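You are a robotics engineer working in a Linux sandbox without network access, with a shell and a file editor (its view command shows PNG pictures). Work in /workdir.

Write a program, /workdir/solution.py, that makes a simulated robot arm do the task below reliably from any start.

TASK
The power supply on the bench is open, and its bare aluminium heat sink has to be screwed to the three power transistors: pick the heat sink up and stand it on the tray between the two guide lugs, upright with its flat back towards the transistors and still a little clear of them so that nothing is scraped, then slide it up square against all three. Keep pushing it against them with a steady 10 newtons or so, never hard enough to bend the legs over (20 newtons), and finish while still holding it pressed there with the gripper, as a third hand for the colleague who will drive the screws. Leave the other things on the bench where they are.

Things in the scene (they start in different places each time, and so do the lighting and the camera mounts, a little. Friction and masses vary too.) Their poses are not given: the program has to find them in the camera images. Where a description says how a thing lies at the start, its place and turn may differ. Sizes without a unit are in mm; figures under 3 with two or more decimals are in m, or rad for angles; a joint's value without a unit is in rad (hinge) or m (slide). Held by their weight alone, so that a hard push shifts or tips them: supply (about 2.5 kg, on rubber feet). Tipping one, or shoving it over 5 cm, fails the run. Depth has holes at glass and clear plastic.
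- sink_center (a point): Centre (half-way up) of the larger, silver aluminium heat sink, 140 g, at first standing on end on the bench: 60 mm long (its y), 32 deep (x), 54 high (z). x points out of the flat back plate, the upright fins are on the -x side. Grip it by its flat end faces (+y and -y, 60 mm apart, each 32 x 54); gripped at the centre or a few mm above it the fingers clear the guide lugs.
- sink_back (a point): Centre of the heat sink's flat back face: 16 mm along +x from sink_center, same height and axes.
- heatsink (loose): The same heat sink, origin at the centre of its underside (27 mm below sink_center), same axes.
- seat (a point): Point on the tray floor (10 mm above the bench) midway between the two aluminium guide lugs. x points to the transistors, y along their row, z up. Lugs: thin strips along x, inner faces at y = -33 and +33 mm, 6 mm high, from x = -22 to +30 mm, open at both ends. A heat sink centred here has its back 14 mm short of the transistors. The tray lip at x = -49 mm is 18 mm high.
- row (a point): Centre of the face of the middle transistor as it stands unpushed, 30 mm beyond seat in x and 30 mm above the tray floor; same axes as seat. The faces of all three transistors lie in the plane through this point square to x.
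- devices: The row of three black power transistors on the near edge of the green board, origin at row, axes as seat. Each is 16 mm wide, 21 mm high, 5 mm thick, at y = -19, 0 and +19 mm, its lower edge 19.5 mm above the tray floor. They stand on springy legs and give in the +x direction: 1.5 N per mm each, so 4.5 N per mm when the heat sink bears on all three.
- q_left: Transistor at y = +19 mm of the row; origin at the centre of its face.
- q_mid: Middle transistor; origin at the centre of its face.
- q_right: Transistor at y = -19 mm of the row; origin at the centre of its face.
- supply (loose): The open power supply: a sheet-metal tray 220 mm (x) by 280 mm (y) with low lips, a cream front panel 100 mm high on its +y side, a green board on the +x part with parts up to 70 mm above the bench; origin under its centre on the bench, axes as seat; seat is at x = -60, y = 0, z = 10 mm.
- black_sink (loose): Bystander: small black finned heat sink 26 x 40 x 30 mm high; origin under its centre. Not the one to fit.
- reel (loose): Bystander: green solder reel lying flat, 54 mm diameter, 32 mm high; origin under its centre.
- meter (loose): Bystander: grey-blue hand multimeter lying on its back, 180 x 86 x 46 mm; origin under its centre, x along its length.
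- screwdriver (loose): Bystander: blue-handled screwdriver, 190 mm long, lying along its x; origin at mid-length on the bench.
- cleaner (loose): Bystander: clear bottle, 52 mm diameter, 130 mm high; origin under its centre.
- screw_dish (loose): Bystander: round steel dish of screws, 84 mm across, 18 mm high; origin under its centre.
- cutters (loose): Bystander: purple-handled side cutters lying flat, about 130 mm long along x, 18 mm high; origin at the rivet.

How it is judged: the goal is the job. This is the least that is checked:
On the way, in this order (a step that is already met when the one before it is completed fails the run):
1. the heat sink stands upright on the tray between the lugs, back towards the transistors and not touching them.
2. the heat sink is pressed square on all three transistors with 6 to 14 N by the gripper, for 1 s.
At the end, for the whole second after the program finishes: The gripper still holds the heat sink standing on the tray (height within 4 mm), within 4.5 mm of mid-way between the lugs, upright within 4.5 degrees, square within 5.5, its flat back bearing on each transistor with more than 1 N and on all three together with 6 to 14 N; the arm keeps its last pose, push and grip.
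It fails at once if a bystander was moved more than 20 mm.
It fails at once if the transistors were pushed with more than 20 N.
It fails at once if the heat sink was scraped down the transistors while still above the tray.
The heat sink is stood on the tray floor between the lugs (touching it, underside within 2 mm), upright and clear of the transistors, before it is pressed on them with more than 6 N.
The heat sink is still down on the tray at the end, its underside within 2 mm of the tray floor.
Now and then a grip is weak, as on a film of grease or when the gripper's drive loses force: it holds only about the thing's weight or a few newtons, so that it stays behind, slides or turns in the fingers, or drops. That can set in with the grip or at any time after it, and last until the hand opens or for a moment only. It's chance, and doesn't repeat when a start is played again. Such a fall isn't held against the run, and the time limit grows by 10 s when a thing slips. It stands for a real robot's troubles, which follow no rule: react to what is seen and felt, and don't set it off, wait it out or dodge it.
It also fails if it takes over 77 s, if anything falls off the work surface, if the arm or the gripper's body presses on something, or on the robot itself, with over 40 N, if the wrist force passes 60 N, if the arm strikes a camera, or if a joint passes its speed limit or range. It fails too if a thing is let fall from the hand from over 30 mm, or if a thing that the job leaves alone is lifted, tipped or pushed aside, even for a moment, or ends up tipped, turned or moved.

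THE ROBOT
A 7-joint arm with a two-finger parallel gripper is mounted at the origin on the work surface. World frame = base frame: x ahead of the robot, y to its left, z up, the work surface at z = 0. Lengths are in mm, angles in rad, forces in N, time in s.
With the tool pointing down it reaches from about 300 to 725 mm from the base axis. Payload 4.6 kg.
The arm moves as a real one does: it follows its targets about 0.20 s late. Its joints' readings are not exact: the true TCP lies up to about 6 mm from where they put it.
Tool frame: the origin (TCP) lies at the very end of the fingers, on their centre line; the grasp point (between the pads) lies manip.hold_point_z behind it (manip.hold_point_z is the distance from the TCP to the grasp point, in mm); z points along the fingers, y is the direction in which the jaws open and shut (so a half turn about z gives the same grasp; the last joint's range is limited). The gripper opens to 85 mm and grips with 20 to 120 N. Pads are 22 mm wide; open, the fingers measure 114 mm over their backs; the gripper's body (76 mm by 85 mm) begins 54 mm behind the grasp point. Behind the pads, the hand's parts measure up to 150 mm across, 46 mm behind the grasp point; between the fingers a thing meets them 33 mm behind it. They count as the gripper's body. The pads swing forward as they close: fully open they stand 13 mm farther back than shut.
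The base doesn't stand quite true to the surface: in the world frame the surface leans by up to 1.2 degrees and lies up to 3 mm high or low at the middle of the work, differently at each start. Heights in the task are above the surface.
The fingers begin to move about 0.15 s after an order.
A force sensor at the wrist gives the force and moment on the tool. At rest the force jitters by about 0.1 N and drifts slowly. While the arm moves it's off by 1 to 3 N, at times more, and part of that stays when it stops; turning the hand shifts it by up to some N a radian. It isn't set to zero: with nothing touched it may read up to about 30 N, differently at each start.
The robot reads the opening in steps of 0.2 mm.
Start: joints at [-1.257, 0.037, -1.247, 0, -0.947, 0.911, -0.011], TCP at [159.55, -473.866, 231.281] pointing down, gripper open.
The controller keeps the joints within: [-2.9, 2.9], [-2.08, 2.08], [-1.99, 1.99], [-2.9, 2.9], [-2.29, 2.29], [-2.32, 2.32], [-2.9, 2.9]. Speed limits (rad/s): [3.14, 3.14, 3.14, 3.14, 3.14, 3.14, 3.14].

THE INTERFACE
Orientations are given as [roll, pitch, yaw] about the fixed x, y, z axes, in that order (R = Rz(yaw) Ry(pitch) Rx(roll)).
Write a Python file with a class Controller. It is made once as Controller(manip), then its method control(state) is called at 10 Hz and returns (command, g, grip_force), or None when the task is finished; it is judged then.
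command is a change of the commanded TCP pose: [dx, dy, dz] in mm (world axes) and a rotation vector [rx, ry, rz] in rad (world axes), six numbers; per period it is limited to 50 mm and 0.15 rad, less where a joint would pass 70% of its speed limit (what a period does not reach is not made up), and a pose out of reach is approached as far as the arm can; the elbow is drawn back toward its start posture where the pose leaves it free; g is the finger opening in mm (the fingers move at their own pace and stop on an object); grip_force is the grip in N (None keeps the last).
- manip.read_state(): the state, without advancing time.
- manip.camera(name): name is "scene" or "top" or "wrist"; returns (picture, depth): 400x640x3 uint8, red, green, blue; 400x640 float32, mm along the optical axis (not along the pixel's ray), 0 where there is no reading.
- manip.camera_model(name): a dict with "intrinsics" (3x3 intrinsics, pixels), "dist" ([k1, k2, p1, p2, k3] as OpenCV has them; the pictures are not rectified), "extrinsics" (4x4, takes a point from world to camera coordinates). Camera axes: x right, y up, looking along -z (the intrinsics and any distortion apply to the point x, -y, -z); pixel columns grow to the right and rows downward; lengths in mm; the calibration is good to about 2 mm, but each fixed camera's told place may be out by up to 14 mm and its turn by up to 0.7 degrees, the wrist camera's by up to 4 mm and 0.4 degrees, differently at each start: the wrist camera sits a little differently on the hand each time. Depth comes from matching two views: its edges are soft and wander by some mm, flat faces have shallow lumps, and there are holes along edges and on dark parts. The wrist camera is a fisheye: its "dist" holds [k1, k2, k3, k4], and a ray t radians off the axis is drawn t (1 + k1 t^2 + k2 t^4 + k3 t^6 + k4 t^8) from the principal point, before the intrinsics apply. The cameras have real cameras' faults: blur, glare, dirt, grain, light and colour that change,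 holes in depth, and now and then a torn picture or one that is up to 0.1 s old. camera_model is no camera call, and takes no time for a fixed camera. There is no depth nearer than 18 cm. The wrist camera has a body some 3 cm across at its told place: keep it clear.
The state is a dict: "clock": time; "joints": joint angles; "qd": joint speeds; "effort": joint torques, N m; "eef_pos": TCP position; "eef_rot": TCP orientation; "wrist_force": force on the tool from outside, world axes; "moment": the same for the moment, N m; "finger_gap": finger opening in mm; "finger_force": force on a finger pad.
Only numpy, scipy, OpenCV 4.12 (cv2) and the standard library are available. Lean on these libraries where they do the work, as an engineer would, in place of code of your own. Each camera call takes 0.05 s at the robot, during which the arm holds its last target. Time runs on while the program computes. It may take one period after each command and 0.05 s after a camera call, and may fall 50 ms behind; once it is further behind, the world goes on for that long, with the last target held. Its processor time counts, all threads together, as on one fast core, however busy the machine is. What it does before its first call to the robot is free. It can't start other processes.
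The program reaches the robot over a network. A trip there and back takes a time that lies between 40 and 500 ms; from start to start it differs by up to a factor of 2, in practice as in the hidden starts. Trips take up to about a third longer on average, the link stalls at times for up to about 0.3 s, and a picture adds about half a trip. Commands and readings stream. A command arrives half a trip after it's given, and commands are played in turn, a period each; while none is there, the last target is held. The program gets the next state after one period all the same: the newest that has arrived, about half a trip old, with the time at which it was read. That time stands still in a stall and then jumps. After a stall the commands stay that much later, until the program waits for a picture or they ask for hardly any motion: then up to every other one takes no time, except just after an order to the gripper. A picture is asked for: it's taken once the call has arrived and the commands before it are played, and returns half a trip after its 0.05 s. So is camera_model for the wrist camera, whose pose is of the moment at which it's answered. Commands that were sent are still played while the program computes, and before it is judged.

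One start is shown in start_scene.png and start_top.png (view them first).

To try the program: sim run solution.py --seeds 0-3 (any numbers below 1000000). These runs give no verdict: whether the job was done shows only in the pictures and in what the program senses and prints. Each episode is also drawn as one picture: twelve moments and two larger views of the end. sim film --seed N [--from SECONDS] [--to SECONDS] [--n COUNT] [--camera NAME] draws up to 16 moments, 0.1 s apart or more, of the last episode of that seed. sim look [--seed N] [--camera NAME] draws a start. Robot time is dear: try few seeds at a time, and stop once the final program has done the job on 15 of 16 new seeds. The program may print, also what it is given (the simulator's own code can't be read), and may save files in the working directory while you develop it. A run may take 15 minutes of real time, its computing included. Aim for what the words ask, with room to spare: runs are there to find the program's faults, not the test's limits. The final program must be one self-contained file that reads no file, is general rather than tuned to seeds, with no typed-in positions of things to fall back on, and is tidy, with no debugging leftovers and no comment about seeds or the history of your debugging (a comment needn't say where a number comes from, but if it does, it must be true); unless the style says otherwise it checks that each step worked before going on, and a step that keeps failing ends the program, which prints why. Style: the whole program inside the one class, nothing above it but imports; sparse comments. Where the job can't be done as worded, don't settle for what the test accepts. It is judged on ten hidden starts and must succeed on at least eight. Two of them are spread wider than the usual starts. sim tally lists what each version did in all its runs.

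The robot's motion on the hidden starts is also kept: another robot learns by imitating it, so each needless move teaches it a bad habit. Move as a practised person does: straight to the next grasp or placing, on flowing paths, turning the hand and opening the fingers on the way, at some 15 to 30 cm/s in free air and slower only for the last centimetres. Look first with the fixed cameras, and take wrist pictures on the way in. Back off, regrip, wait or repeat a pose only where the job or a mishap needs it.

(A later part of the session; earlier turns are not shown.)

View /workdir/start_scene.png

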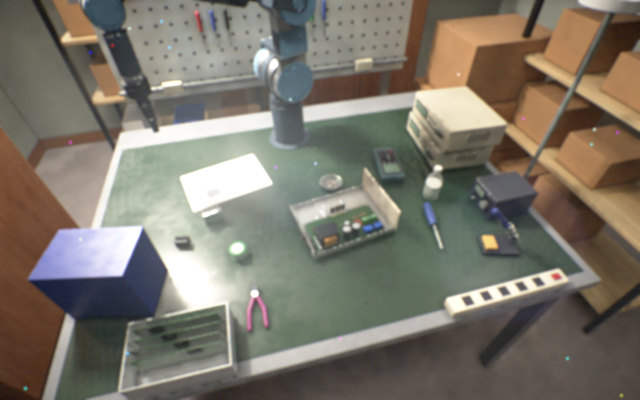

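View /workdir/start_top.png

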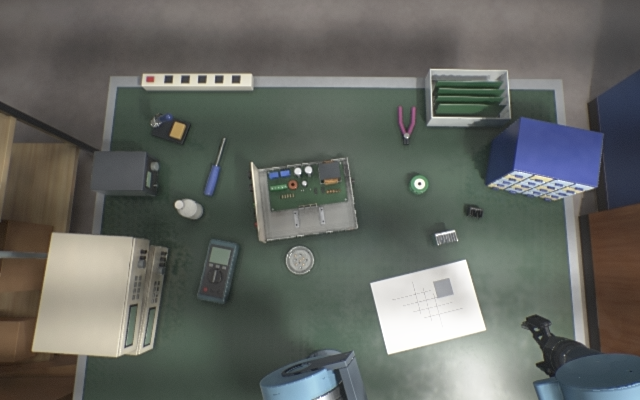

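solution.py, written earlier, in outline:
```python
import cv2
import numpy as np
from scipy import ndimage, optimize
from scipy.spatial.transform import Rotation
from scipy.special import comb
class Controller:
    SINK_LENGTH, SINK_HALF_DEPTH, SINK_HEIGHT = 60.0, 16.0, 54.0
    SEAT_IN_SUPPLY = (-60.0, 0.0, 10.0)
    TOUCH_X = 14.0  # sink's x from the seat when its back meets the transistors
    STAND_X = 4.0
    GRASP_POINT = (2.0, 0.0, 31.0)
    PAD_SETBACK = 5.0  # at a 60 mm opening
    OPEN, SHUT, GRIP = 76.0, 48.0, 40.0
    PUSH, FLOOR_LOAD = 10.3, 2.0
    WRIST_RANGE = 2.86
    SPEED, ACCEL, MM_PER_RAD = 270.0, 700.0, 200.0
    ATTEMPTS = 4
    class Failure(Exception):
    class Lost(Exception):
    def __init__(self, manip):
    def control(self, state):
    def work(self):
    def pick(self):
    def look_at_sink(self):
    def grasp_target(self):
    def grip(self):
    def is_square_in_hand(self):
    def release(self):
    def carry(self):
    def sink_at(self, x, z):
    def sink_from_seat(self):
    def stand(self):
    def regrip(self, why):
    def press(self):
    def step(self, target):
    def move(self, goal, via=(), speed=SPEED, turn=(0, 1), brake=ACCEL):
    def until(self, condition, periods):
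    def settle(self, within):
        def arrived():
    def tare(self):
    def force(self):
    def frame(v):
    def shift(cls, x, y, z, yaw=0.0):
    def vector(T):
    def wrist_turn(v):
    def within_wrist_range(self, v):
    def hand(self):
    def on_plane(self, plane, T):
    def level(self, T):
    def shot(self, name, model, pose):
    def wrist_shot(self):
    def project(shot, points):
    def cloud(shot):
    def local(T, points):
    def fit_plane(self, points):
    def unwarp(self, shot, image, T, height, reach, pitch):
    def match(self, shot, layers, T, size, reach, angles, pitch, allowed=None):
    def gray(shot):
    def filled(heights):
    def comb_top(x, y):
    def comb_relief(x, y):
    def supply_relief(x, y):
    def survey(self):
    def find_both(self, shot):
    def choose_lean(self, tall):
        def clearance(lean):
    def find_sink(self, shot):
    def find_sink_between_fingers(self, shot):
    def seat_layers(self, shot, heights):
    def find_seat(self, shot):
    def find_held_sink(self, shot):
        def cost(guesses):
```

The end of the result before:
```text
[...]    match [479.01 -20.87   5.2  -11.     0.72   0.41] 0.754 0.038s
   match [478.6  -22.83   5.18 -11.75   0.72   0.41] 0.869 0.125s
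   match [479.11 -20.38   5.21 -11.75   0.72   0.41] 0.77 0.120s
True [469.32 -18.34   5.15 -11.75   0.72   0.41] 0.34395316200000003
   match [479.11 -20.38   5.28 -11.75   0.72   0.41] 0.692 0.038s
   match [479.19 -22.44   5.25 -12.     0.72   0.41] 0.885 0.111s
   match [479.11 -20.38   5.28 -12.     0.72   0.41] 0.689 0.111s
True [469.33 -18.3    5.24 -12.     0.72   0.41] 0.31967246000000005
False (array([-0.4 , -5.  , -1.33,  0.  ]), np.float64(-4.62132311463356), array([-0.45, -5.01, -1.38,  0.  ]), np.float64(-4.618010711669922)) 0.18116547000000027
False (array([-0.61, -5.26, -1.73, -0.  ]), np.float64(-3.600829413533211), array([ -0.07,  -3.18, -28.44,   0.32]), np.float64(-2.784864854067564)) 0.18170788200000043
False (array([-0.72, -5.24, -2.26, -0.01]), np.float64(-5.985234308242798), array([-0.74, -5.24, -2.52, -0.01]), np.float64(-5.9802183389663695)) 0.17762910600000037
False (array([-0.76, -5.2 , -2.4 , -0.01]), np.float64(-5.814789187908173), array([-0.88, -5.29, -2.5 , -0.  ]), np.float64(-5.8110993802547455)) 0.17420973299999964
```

```bash
cd /workdir; cat > dev/tail.py <<'E'

import pickle, time
Base=Controller
class Controller(Base):
    def __init__(self,manip):
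        super().__init__(manip); self.log=[]; self.shots=[]; self.ev=[]
        self.name='/workdir/data/r_%d.pkl'%(time.time()*1000%1e8)
        np.set_printoptions(precision=2,suppress=True,linewidth=170)
    def phase(self):
        g=self.job;n=[]
        while g is not None and hasattr(g,'gi_code'):
            n.append(g.gi_code.co_name); g=g.gi_yieldfrom
        return '/'.join(n[1:-1])
    def control(self,s):
        try: r=super().control(s)
        except Exception:
            import traceback; print(traceback.format_exc()); r=None
        ph=self.phase()
        g=lambda n: None if not hasattr(self,n) else np.copy(getattr(self,n))
        self.log.append(dict(s=s,ph=ph,**{n:g(n) for n in ('target','seat','held','sink','zero','opening')}))
        if r is None:
            pickle.dump(dict(log=self.log,shots=self.shots,mount=self.mount),open(self.name,'wb')); print('LOG',self.name)
        return r
    def shot(self,*a):
        r=super().shot(*a)
        self.shots.append(dict(r,ph=self.phase(),state=self.state,**{n:np.copy(getattr(self,n)) for n in ('seat','held','sink','bench','aligned') if hasattr(self,n)})); return r
    def sv(self,T): return self.vector(T)*[1,1,1,57.3,57.3,57.3]
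    def match(self,*a,**k):
        r=super().match(*a,**k); self.ev.append(round(float(r[1]),2)); return r
    def rep(self,n,*a):
        print('%.1f'%self.state['clock'],n,self.ev,*a); self.ev=[]
    def find_both(self,s):
        r=super().find_both(s); self.rep('top',r,*([self.sv(self.sink)[:4],self.sv(self.seat)[:4],self.lean] if r else [])); return r
    def find_sink(self,s):
        r=super().find_sink(s); self.rep('sink',r,self.sv(self.sink),'turn %.0f'%np.degrees(self.wrist_turn(self.vector(self.sink)))); return r
    def find_sink_between_fingers(self,s):
        g=self.sink
        try: return super().find_sink_between_fingers(s)
        finally: self.rep('between',self.sv(np.linalg.inv(g)@self.sink))
    def find_seat(self,s):
        g=self.seat;r=super().find_seat(s); self.rep('seat',r,self.sv(np.linalg.inv(g)@self.seat)[:4]); return r
    def find_held_sink(self,s):
        g=self.held;r=super().find_held_sink(s); self.rep('held',r,getattr(self,'debug',''),(self.held-g)[:3,3]); return r
    def stand(self):
        yield from super().stand(); self.rep('stood','floor %.2f'%self.floor,self.force())
    def press(self):
        yield from super().press(); self.rep('pressed',self.sink_from_seat(),self.force(),'gap',self.state['finger_gap'])
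E
cat > dev/go.sh <<'E'
#!/bin/bash
# usage: go.sh seeds [extra tail]
cd /workdir; cat solution.py dev/tail.py $2 > dev/run.py
sim run dev/run.py --seeds $1 > /tmp/out.txt; cat /tmp/out.txt
awk '/^seed [0-9]+:/{s=$2; sub(":","",s)} /LOG /{print "mv "$2" /workdir/data/run"s".pkl"}' /tmp/out.txt | sh
E
chmod +x dev/go.sh
cat > dev/tr.py <<'E'
import pickle,sys,numpy as np
sys.path.insert(0,'.')
from solution import Controller as C
np.set_printoptions(precision=2,suppress=True,linewidth=190,sign=' ',floatmode='fixed')
d=pickle.load(open('data/run%s.pkl'%sys.argv[1],'rb'));t0,t1=map(float,sys.argv[2:4]);c=C(None)
for l in d['log']:
    s=l['s']
    if not t0<=s['clock']<=t1: continue
    c.state=s
    if l['zero'] is not None:
        S=np.linalg.inv(l['seat']);x=((S@C.frame(l['target'])@l['held'])[:3,3],(S@c.hand()@l['held'])[:3,3],(s['wrist_force']-l['zero'])@l['seat'][:3,:3],s['moment'])
    else: x=(l['target'][:4],s['eef_pos']-l['target'][:3],s['wrist_force'],round(s['joints'][6],2))
    print('%.2f'%s['clock'],l['ph'][-22:].ljust(22),*x,round(s['finger_gap'],1),round(s['finger_force']))
E
dev/go.sh 3; python3 dev/tr.py 3 0 100
```

```text
seed 3: ran (18.47 s, 0.47 s of it while the program computed)
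  peaks (forces smoothed over 0.04 s; joint_speed as a share of its limit): {'wrist_N': 17.89, 'joint_speed': 0.41}
  printed:
    0.4 top [0.78, 0.81, 0.87] True [ 455.48 -421.3     0.06 -155.79] [579.23 -26.16  11.35   2.5 ] 0.0
    3.4 sink [0.75, 0.79] True [ 450.97 -411.27   -7.78 -156.29    0.49   -0.84] turn -114
    9.7 seat [0.78, 0.86, 0.78] True [-0.5  22.95 -0.94  0.25]
    9.7 held [] False (array([-1.09, -0.13, -2.74, -0.01]), np.float64(-6.189062917232514), array([-1.01, -0.1 , -2.82, -0.01]), np.float64(-6.180014461278915)) [ 0.   -0.13  0.  ]
    12.7 stood [] floor 1.01 [-0.47  0.06  4.07]
    Holding the heat sink on the transistors with 10.6 N
    17.0 pressed [] [17.18 -0.14  1.13] [-10.57  -0.16   2.22] gap 59.658
    LOG /workdir/data/r_21306393.pkl
seed 3 drawn, picture: /workdir/pics/film_8_3.png
1 run
0.00 pick/look_at_sink/move [ 163.96 -472.86  229.39   -1.25] [-4.43 -0.81  1.65] [ 7.20 -0.16  0.42] -0.01 85.4 0
0.60 pick/look_at_sink/move [ 174.10 -471.01  225.62   -1.26] [-14.57  -2.68   5.49] [ 7.10 -0.01  0.30] -0.01 85.4 0
0.68 pick/look_at_sink/move [ 189.19 -468.24  220.02   -1.29] [-29.66  -5.43  11.09] [ 7.19 -0.13  0.42] -0.01 85.4 0
0.81 pick/look_at_sink/move [ 207.56 -464.88  213.19   -1.36] [-47.21  -8.51  17.92] [ 6.83 -0.17 -0.35] -0.01 84.9 0
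0.91 pick/look_at_sink/move [ 225.26 -461.64  206.62   -1.45] [-60.90 -11.15  23.45] [ 7.01  0.35  0.22] 0.0 76.1 0
1.00 pick/look_at_sink/move [ 241.40 -458.69  200.62   -1.54] [-70.67 -13.14  26.95] [ 6.58 -0.01  0.22] 0.02 76.0 0
1.10 pick/look_at_sink/move [ 256.50 -455.92  195.01   -1.64] [-74.98 -14.03  28.41] [ 7.15 -0.05  0.08] 0.07 76.0 0
1.19 pick/look_at_sink/move [ 270.93 -453.28  189.65   -1.75] [-76.07 -14.40  28.76] [ 7.07 -0.79 -0.06] 0.14 76.0 0
1.31 pick/look_at_sink/move [ 284.93 -450.72  184.44   -1.86] [-71.07 -13.64  26.79] [ 7.47 -0.41  0.58] 0.25 76.0 0
1.41 pick/look_at_sink/move [ 298.72 -448.19  179.32   -1.96] [-68.45 -13.14  25.81] [ 7.87 -0.66 -0.34] 0.37 76.0 0
1.51 pick/look_at_sink/move [ 312.48 -445.68  174.21   -2.07] [-66.55 -12.64  24.90] [ 6.68 -0.97 -0.73] 0.49 76.0 0
1.60 pick/look_at_sink/move [ 326.37 -443.13  169.04   -2.18] [-66.97 -12.24  24.39] [ 6.63 -1.00  1.72] 0.61 76.0 0
1.70 pick/look_at_sink/move [ 340.61 -440.52  163.75   -2.28] [-66.84 -12.09  24.15] [ 7.80 -0.24  1.61] 0.74 76.0 0
1.79 pick/look_at_sink/move [ 355.42 -437.81  158.25   -2.38] [-68.77 -12.44  24.88] [ 7.93 -1.35  0.71] 0.86 76.0 0
1.88 pick/look_at_sink/move [ 371.12 -434.94  152.42   -2.48] [-73.03 -13.23  26.48] [ 7.72 -1.25 -0.71] 0.97 76.0 0
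1.98 pick/look_at_sink/move [ 388.15 -431.82  146.09   -2.57] [-76.75 -13.88  27.86] [ 7.42 -1.21  0.80] 1.09 76.0 0
2.09 pick/look_at_sink/move [ 407.18 -428.34  139.02   -2.65] [-79.74 -14.48  28.95] [ 6.89 -0.80  0.88] 1.24 76.0 0
2.21 pick/look_at_sink/move [ 427.19 -424.68  131.58   -2.71] [-82.97 -15.13  30.17] [ 7.12 -0.62  0.34] 1.39 76.0 0
2.30 pick/look_at_sink/move [ 443.30 -421.73  125.60   -2.72] [-85.03 -15.77  31.03] [ 8.36 -0.98  0.26] 1.5 76.0 0
2.40 pick/look_at_sink/move [ 453.63 -419.84  121.76   -2.72] [-79.25 -15.11  28.99] [ 6.81 -1.08  2.29] 1.62 76.0 0
2.49 pick/look_at_sink/move [ 458.06 -419.02  120.11   -2.72] [-68.28 -13.15  24.94] [ 6.21 -1.56 -0.23] 1.72 76.0 0
2.58 k_at_sink/settle/until [ 458.06 -419.02  120.11   -2.72] [-51.45 -10.17  18.76] [ 7.56 -1.16 -0.96] 1.81 76.0 0
2.71 k_at_sink/settle/until [ 458.06 -419.02  120.11   -2.72] [-29.57  -6.04  10.50] [ 7.81 -0.76 -0.36] 1.89 76.0 0
2.81 k_at_sink/settle/until [ 458.06 -419.02  120.11   -2.72] [-15.88  -3.28   5.33] [ 7.83 -0.54 -0.10] 1.93 76.0 0
2.90 k_at_sink/settle/until [ 458.06 -419.02  120.11   -2.72] [-7.67 -1.57  2.34] [ 7.27 -0.49 -0.53] 1.95 76.0 0
3.01 k_at_sink/settle/until [ 458.06 -419.02  120.11   -2.72] [-2.89 -0.66  0.91] [ 7.18 -0.84  0.01] 1.96 76.0 0
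3.10 pick/move              [ 457.06 -418.42  116.36   -2.72] [-0.35 -1.09  4.31] [ 6.83 -0.90  0.22] 1.96 76.0 0
3.59 pick/move              [ 454.68 -416.97  106.79   -2.72] [ 3.34 -2.31 13.60] [ 7.17 -0.90  0.21] 1.96 76.0 0
3.69 pick/move              [ 451.64 -415.07   91.61   -2.72] [ 6.41 -4.18 28.77] [ 6.96 -0.52  0.20] 1.96 76.0 0
3.78 pick/move              [ 449.62 -413.70   75.01   -2.73] [ 8.38 -5.49 45.24] [ 7.07 -0.88  0.92] 1.96 76.0 0
3.86 pick/move              [ 448.77 -412.96   58.23   -2.73] [ 8.95 -5.94 60.02] [ 6.83 -0.42  0.53] 1.96 76.0 0
3.99 pick/move              [ 448.58 -412.59   41.52   -2.73] [ 7.35 -4.74 67.22] [ 7.70 -1.10  0.95] 1.96 76.0 0
4.10 pick/move              [ 448.66 -412.39   27.03   -2.73] [ 4.52 -3.21 69.82] [ 7.19 -0.64  0.64] 1.96 76.0 0
4.20 pick/move              [ 448.80 -412.28   15.58   -2.73] [ 2.71 -2.54 68.35] [ 8.63 -0.65  0.43] 1.96 76.0 0
4.27 pick/move              [ 448.92 -412.20    7.20   -2.73] [ 1.59 -2.00 66.47] [ 8.23 -0.56  0.28] 1.96 76.0 0
4.39 pick/move              [ 448.99 -412.16    1.87   -2.73] [ 0.27 -1.14 52.06] [ 6.97 -0.84  0.35] 1.96 76.0 0
4.50 pick/move              [ 449.03 -412.14   -0.51   -2.73] [-0.09 -0.81 39.08] [ 6.88 -0.35  0.08] 1.96 76.0 0
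4.59 pick/grip/settle/until [ 449.03 -412.14   -0.51   -2.73] [-0.20 -0.67 27.36] [ 7.67 -0.59  0.57] 1.96 76.0 0
4.71 pick/grip/settle/until [ 449.03 -412.14   -0.51   -2.73] [-0.31 -0.56 15.28] [ 7.66 -0.32 -0.08] 1.96 76.0 0
4.81 pick/grip/settle/until [ 449.03 -412.14   -0.51   -2.73] [-0.33 -0.56  8.00] [ 7.21 -0.42 -0.42] 1.96 76.0 0
4.89 pick/grip/settle/until [ 449.03 -412.14   -0.51   -2.73] [-0.32 -0.54  4.13] [ 7.38 -0.07 -0.16] 1.96 76.0 0
5.00 pick/grip/until        [ 449.03 -412.14   -0.51   -2.73] [-0.21 -0.51  1.73] [ 7.00 -0.74 -0.24] 1.96 76.0 0
5.08 pick/grip/until        [ 449.03 -412.14   -0.51   -2.73] [-0.09 -0.48  1.07] [ 7.56 -1.03  0.14] 1.96 76.0 0
5.19 pick/grip/until        [ 449.03 -412.14   -0.51   -2.73] [ 0.01 -0.40  0.62] [ 7.36 -0.66  0.34] 1.96 76.0 0
5.28 pick/grip/until        [ 449.03 -412.14   -0.51   -2.73] [ 0.08 -0.37  0.46] [ 7.40 -0.73 -0.11] 1.96 76.0 0
5.40 pick/grip/until        [ 449.03 -412.14   -0.51   -2.73] [ 0.17 -0.39  0.38] [ 7.22 -0.67  0.32] 1.96 69.1 0
5.50 carry/move             [ 449.03 -412.14    4.58   -2.73] [ 0.29 -0.48 -4.62] [ 6.65 -0.47  7.45] 1.96 59.7 43
5.59 carry/move             [ 449.03 -412.13   16.30   -2.73] [  0.31  -0.47 -16.34] [ 6.47 -0.93  9.75] 1.96 59.7 43
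5.68 carry/move             [ 449.05 -412.08   34.83   -2.73] [  0.28  -0.54 -34.88] [ 6.30 -0.80 10.04] 1.96 59.7 43
5.76 carry/move             [ 449.26 -411.34   59.82   -2.73] [  0.10  -1.29 -59.84] [ 6.16 -0.31 10.54] 1.96 59.7 43
5.89 carry/move             [ 450.94 -405.63   84.60   -2.70] [ -2.05  -6.54 -83.55] [ 6.88 -0.14 -2.27] 1.96 59.7 43
5.97 carry/move             [ 455.82 -389.06   98.13   -2.62] [ -7.27 -22.74 -92.27] [ 7.21  0.02 -2.07] 1.96 59.7 43
6.11 carry/move             [ 461.13 -371.03  102.77   -2.53] [-12.10 -41.10 -77.78] [ 7.49 -1.10 -1.38] 1.96 59.7 43
6.21 carry/move             [ 465.97 -354.56  104.78   -2.43] [-16.34 -57.05 -59.35] [ 6.63 -1.72 -1.09] 1.96 59.7 43
6.31 carry/move             [ 470.42 -339.44  105.81   -2.33] [-19.17 -68.42 -37.92] [ 6.02 -0.67 -1.21] 1.95 59.7 43
6.38 carry/move             [ 474.58 -325.31  106.37   -2.21] [-20.97 -75.32 -24.42] [ 7.22 -0.87 -0.95] 1.93 59.7 43
6.50 carry/move             [ 478.52 -311.93  106.67   -2.10] [-19.52 -72.72 -10.03] [ 6.81 -0.99 -0.30] 1.87 59.7 43
6.61 carry/move             [ 482.29 -299.11  106.81   -1.99] [-18.86 -68.30  -3.82] [ 7.65 -0.37 -0.01] 1.81 59.7 43
6.69 carry/move             [ 485.94 -286.71  106.84   -1.87] [-18.78 -67.68  -1.37] [ 7.34  0.78 -1.76] 1.75 59.7 43
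6.80 carry/move             [ 489.49 -274.63  106.81   -1.75] [-17.65 -63.54   0.39] [ 7.73 -0.65 -1.93] 1.66 59.7 43
6.91 carry/move             [ 492.98 -262.79  106.72   -1.63] [-16.67 -60.05   1.34] [ 8.06 -0.84 -1.33] 1.57 59.7 43
6.99 carry/move             [ 496.42 -251.10  106.60   -1.52] [-16.84 -60.48   1.79] [ 8.60 -0.42 -2.36] 1.5 59.7 43
7.10 carry/move             [ 499.83 -239.50  106.44   -1.40] [-16.17 -58.09   2.17] [ 8.31  0.22 -1.60] 1.4 59.7 43
7.20 carry/move             [ 503.24 -227.93  106.25   -1.28] [-15.95 -57.25   2.42] [ 7.11 -0.76 -1.76] 1.3 59.7 43
7.28 carry/move             [ 506.65 -216.33  106.05   -1.16] [-16.43 -58.70   2.61] [ 7.89 -0.88 -1.49] 1.22 59.7 43
7.38 carry/move             [ 510.09 -204.63  105.83   -1.04] [-16.39 -58.49   2.75] [ 7.21 -0.33 -1.77] 1.13 59.7 43
7.51 carry/move             [ 513.58 -192.77  105.58   -0.92] [-15.60 -55.67   2.83] [ 8.29 -0.35 -1.84] 1.01 59.7 43
7.60 carry/move             [ 517.14 -180.68  105.32   -0.81] [-16.03 -57.09   2.95] [ 6.84 -0.60 -1.01] 0.92 59.7 43
7.67 carry/move             [ 520.80 -168.25  105.05   -0.69] [-17.15 -60.81   3.08] [ 6.69 -1.25 -1.24] 0.84 59.7 43
7.76 carry/move             [ 524.58 -155.40  104.75   -0.57] [-18.11 -63.95   3.22] [ 6.49 -0.59 -1.26] 0.76 59.7 43
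7.91 carry/move             [ 528.53 -141.98  104.43   -0.46] [-16.88 -59.75   3.20] [ 6.17 -0.25 -0.75] 0.62 59.7 43
8.01 carry/move             [ 532.71 -127.76  104.08   -0.35] [-17.55 -62.02   3.30] [ 7.04 -0.52 -1.12] 0.52 59.7 43
8.11 carry/move             [ 537.20 -112.51  103.71   -0.24] [-18.47 -65.05   3.41] [ 7.44 -0.65 -0.21] 0.43 59.7 43
8.21 carry/move             [542.12 -95.81 103.29  -0.14] [-19.69 -69.17   3.56] [ 5.63 -0.83 -2.12] 0.34 59.7 43
8.30 carry/move             [547.63 -77.05 102.81  -0.05] [-21.76 -75.98   3.72] [ 5.95  0.21  0.19] 0.26 59.7 43
8.39 carry/move             [553.87 -55.87 102.27   0.01] [-24.52 -84.64   4.08] [ 5.98 -1.63 -0.02] 0.18 59.7 43
8.49 carry/move             [559.31 -37.38 101.79   0.04] [-26.36 -88.59   4.10] [ 7.19 -0.86 -1.38] 0.1 59.7 43
8.58 carry/move             [563.09 -24.54 101.46   0.04] [-26.13 -87.25   3.68] [ 7.17 -0.51 -0.88] 0.03 59.7 43
8.68 carry/move             [565.20 -17.37 101.28   0.04] [-22.85 -77.62   3.45] [ 7.26 -0.62 -0.66] -0.04 59.7 43
8.80 carry/settle/until     [565.20 -17.37 101.28   0.04] [-16.35 -55.65   2.90] [ 6.17 -0.09 -1.39] -0.09 59.7 43
8.88 carry/settle/until     [565.20 -17.37 101.28   0.04] [-11.70 -39.70   2.49] [ 6.98 -0.95 -1.74] -0.11 59.7 43
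8.97 carry/settle/until     [565.20 -17.37 101.28   0.04] [ -7.22 -24.12   2.09] [ 8.42 -0.32 -1.28] -0.11 59.7 43
9.10 carry/settle/until     [565.20 -17.37 101.28   0.04] [-2.73 -9.27  1.32] [ 7.84  0.75 -1.47] -0.1 59.7 43
9.20 carry/settle/until     [565.20 -17.37 101.28   0.04] [-1.15 -3.65  0.77] [ 6.88  0.09 -1.48] -0.1 59.7 43
9.31 carry/settle/until     [565.20 -17.37 101.28   0.04] [-0.49 -1.51  0.51] [ 6.42 -0.32 -1.27] -0.09 59.7 43
9.38 stand/stand/move       [566.60 -14.74  98.27   0.04] [-1.67 -3.58  3.43] [ 6.61 -0.28 -1.52] -0.09 59.7 43
10.07 stand/stand/move       [570.03  -8.35  90.19   0.05] [-4.80 -9.22 11.33] [ 6.82 -0.11 -1.38] -0.09 59.7 43
10.18 stand/stand/move       [574.17  -0.71  77.42   0.05] [ -8.94 -16.85  24.11] [ 6.65 -0.18 -1.26] -0.09 59.7 43
10.28 stand/stand/move       [ 576.85    4.13   62.98    0.05] [-11.53 -21.25  38.04] [ 6.54 -0.81 -0.92] -0.09 59.7 43
10.33 stand/stand/move       [ 578.00    6.06   49.52    0.05] [-12.48 -22.38  50.60] [ 6.28 -0.84 -0.96] -0.09 59.7 43
10.47 stand/stand/move       [ 578.44    6.68   38.27    0.05] [ -9.19 -17.80  55.59] [ 6.32 -0.44 -1.12] -0.08 59.7 43
10.57 stand/stand/move       [ 578.64    6.89   29.40    0.05] [ -5.66 -11.51  53.69] [ 6.75  0.02 -1.50] -0.07 59.7 43
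10.68 stand/stand/move       [ 578.75    6.97   22.90    0.05] [-3.12 -5.99 46.14] [ 6.32 -0.18 -1.79] -0.06 59.7 43
10.78 stand/stand/move       [ 578.81    7.01   18.80    0.05] [-1.79 -3.11 38.26] [ 6.36  0.33 -2.57] -0.06 59.7 43
10.88 stand/stand/move       [ 578.84    7.02   17.01    0.05] [-0.96 -1.54 28.24] [ 6.76 -0.07 -1.72] -0.06 59.7 43
10.98 and/stand/settle/until [ 578.84    7.02   17.01    0.05] [-0.46 -0.77 17.72] [ 7.04 -0.51 -1.71] -0.06 59.7 43
11.08 and/stand/settle/until [ 578.84    7.02   17.01    0.05] [-0.24 -0.50 10.45] [ 6.84  0.36 -2.19] -0.05 59.7 43
11.18 and/stand/settle/until [ 578.84    7.02   17.01    0.05] [-0.09 -0.37  5.49] [ 7.08  0.53 -1.67] -0.05 59.7 43
11.27 and/stand/settle/until [ 578.84    7.02   17.01    0.05] [-0.02 -0.31  2.92] [ 6.45 -0.17 -1.80] -0.05 59.7 43
11.38 and/stand/settle/until [ 578.84    7.02   17.01    0.05] [ 0.05 -0.25  1.21] [ 6.65  0.04 -1.30] -0.05 59.7 43
11.47 stand/stand/tare       [ 578.84    7.02   17.01    0.05] [ 0.08 -0.23  0.71] [ 6.55  0.02 -1.53] -0.05 59.7 43
11.57 stand/stand/tare       [ 578.84    7.02   17.01    0.05] [ 0.09 -0.22  0.49] [ 6.48 -0.06 -1.39] -0.05 59.7 43
11.63 stand/stand            [ 4.00  0.00  2.20] [ 4.09 -0.24  2.91] [ 0.05 -0.08  0.13] [-0.02 -0.07  0.01] 59.7 43
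11.78 stand/stand            [ 4.00  0.00  1.90] [ 4.06 -0.21  2.81] [ 0.17 -0.04 -0.02] [-0.01 -0.07  0.01] 59.7 43
11.87 stand/stand            [ 4.00 -0.00  1.60] [ 4.06 -0.20  2.78] [ 0.13 -0.31 -0.13] [-0.02 -0.08  0.01] 59.7 43
11.98 stand/stand            [ 4.00 -0.00  1.30] [ 4.02 -0.22  2.74] [ 0.37  0.08 -0.09] [-0.02 -0.07  0.01] 59.7 43
12.08 stand/stand            [ 4.00 -0.00  1.00] [ 4.02 -0.19  2.57] [ 0.04 -0.02 -0.01] [-0.01 -0.09  0.00] 59.7 43
12.18 stand/stand            [ 4.00 -0.00  0.70] [ 4.03 -0.21  2.32] [-0.07 -0.17  0.12] [-0.02 -0.08  0.01] 59.7 43
12.28 stand/stand            [ 4.00 -0.00  0.40] [ 4.04 -0.21  2.04] [ 0.14 -0.20  0.12] [-0.02 -0.08  0.01] 59.7 43
12.38 stand/stand            [ 4.00  0.00  0.10] [ 4.03 -0.22  1.75] [ 0.17 -0.04  0.11] [-0.01 -0.08  0.00] 59.7 43
12.47 stand/stand            [ 4.00  0.00 -0.20] [ 4.00 -0.21  1.46] [ 0.04 -0.22  0.00] [-0.02 -0.08  0.01] 59.7 43
12.57 stand/stand            [ 4.00 -0.00 -0.50] [ 4.03 -0.21  1.18] [ 0.26 -0.03  0.21] [-0.01 -0.08  0.01] 59.7 43
12.68 press/press            [ 5.28  0.00  1.04] [ 4.08 -0.20  1.01] [-0.47  0.06  4.07] [-0.09  0.14 -0.01] 59.7 44
12.78 press/press            [ 6.48  0.00  1.12] [ 4.22 -0.21  0.95] [-1.25 -0.03  8.58] [-0.20  0.37 -0.03] 59.7 44
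12.88 press/press            [ 7.68  0.00  1.22] [ 4.38 -0.24  0.93] [-2.10  0.11 12.40] [-0.28  0.55 -0.03] 59.7 45
12.98 press/press            [ 7.95 -0.00  1.32] [ 4.49 -0.25  0.85] [-3.43  0.53 21.46] [-0.36  0.92 -0.05] 59.7 46
13.07 press/press            [ 9.15 -0.00  1.42] [ 5.02 -0.28  0.90] [-2.51  0.20 14.41] [-0.32  0.65 -0.04] 59.7 45
13.18 press/press            [10.35 -0.00  1.51] [ 5.78 -0.26  0.95] [-1.57 -0.17 10.16] [-0.28  0.45 -0.01] 59.7 45
13.26 press/press            [ 11.55   0.00   1.58] [ 6.56 -0.24  0.98] [-1.72 -0.44  7.96] [-0.24  0.35 -0.01] 59.7 44
13.37 press/press            [12.75 -0.00  1.64] [ 7.32 -0.22  0.98] [-1.18 -0.16  6.70] [-0.20  0.27 -0.02] 59.7 44
13.48 press/press            [ 13.95   0.00   1.66] [ 8.23 -0.20  0.99] [-0.22 -0.24  3.29] [-0.09  0.09 -0.01] 59.7 44
13.56 press/press            [ 14.35   0.00   1.63] [ 9.03 -0.19  1.07] [-0.22 -0.14  0.03] [-0.03 -0.05  0.00] 59.7 44
13.68 press/press            [ 14.75   0.00   1.61] [10.50 -0.20  1.28] [ 0.24 -0.16  0.09] [-0.01 -0.08 -0.00] 59.7 43
13.78 press/press            [15.15 -0.00  1.59] [11.70 -0.19  1.52] [-0.02 -0.38  0.31] [-0.01 -0.09  0.01] 59.7 43
13.88 press/press            [15.55 -0.00  1.56] [12.93 -0.19  1.68] [-0.05 -0.41 -0.15] [-0.01 -0.08  0.01] 59.7 43
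13.97 press/press            [15.95 -0.00  1.54] [13.74 -0.20  1.74] [-0.09  0.11 -0.20] [-0.01 -0.07  0.02] 59.7 43
14.08 press/press            [16.35 -0.00  1.51] [14.37 -0.21  1.79] [-0.15  0.10 -0.01] [-0.02 -0.09  0.01] 59.7 43
14.17 press/press            [ 16.75   0.00   1.49] [14.76 -0.19  1.80] [-0.20  0.03  0.00] [-0.02 -0.04  0.01] 59.7 43
14.28 press/press            [ 17.12   0.00   1.47] [15.07 -0.20  1.74] [-1.05 -0.01  0.35] [-0.03  0.16 -0.01] 59.7 43
14.36 press/press            [17.45 -0.00  1.45] [15.22 -0.18  1.67] [-2.09 -0.04  0.60] [-0.03  0.30 -0.02] 59.7 43
14.48 press/press            [17.72 -0.00  1.44] [15.59 -0.19  1.61] [-3.44 -0.09  0.67] [-0.05  0.57 -0.01] 59.7 44
14.58 press/press            [17.95 -0.00  1.43] [15.90 -0.17  1.57] [-4.77 -0.09  1.15] [-0.06  0.80 -0.02] 59.7 44
14.68 press/press            [18.11 -0.00  1.42] [16.14 -0.18  1.52] [-6.15 -0.21  1.30] [-0.07  1.00 -0.04] 59.7 44
14.74 press/press            [18.26 -0.00  1.41] [16.27 -0.16  1.48] [-6.61  0.15  1.39] [-0.08  1.08 -0.03] 59.7 44
14.88 press/press            [18.36 -0.00  1.41] [16.48 -0.17  1.36] [-7.72  0.03  1.61] [-0.08  1.25 -0.03] 59.7 44
14.93 press/press            [18.46 -0.00  1.40] [16.53 -0.19  1.33] [-7.78 -0.12  1.78] [-0.08  1.29 -0.03] 59.7 44
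14.93 press/press            [ 18.56   0.00   1.40] [16.53 -0.19  1.33] [-7.78 -0.12  1.78] [-0.08  1.29 -0.03] 59.7 44
15.18 press/press            [ 18.63   0.00   1.40] [16.77 -0.16  1.23] [-8.77 -0.05  1.96] [-0.11  1.48 -0.04] 59.7 44
15.28 press/press            [ 18.68   0.00   1.40] [16.79 -0.14  1.21] [-9.00 -0.09  1.93] [-0.09  1.50 -0.05] 59.7 44
15.38 press/press            [18.72 -0.00  1.40] [16.86 -0.15  1.20] [-9.10 -0.18  2.25] [-0.11  1.54 -0.05] 59.7 44
15.47 press/press            [18.76 -0.00  1.40] [16.92 -0.17  1.17] [-9.37  0.03  2.05] [-0.11  1.58 -0.05] 59.7 44
15.57 press/press            [18.79 -0.00  1.40] [16.96 -0.14  1.14] [-9.63 -0.24  1.93] [-0.11  1.64 -0.05] 59.7 44
15.68 press/press            [ 18.81   0.00   1.40] [17.00 -0.15  1.13] [-9.79 -0.13  2.22] [-0.12  1.66 -0.05] 59.7 44
15.77 press/press            [18.83 -0.00  1.41] [17.03 -0.14  1.13] [-9.79 -0.08  2.41] [-0.12  1.68 -0.04] 59.7 44
15.88 press/press            [ 18.84   0.00   1.41] [17.08 -0.16  1.13] [-10.00  -0.31   2.34] [-0.12  1.70 -0.06] 59.7 44
15.97 press/press            [18.84 -0.00  1.42] [17.09 -0.16  1.13] [-10.36  -0.23   2.44] [-0.12  1.72 -0.06] 59.7 44
16.07 press/press            [18.84 -0.00  1.43] [17.11 -0.16  1.13] [-10.34  -0.07   2.49] [-0.12  1.73 -0.05] 59.7 44
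16.18 press/press            [18.84 -0.00  1.43] [17.13 -0.15  1.14] [-10.23  -0.39   2.57] [-0.13  1.75 -0.06] 59.7 44
16.23 press/press            [ 18.85   0.00   1.44] [17.14 -0.14  1.13] [-10.14  -0.26   2.67] [-0.12  1.75 -0.05] 59.7 44
16.38 press/press            [ 18.85   0.00   1.44] [17.13 -0.15  1.13] [-10.27  -0.13   2.42] [-0.12  1.76 -0.05] 59.7 44
16.48 press/press            [ 18.85   0.00   1.45] [17.15 -0.15  1.13] [-10.25  -0.05   2.58] [-0.12  1.77 -0.05] 59.7 44
16.55 press/press            [18.85 -0.00  1.46] [17.16 -0.15  1.13] [-10.38  -0.15   2.47] [-0.11  1.77 -0.05] 59.7 44
16.68 press/press            [ 18.84   0.00   1.46] [17.17 -0.14  1.13] [-10.59  -0.20   2.22] [-0.10  1.78 -0.05] 59.7 44
16.78 press/press            [18.83 -0.00  1.46] [17.20 -0.15  1.15] [-10.42  -0.02   2.24] [-0.10  1.78 -0.05] 59.7 44
16.88 press/press            [ 18.82   0.00   1.46] [17.19 -0.14  1.15] [-10.58  -0.14   2.05] [-0.10  1.80 -0.06] 59.7 44
16.98                        [ 18.82   0.00   1.46] [17.18 -0.14  1.13] [-10.57  -0.16   2.22] [-0.10  1.79 -0.05] 59.7 44
```

View /workdir/pics/film_8_3.png

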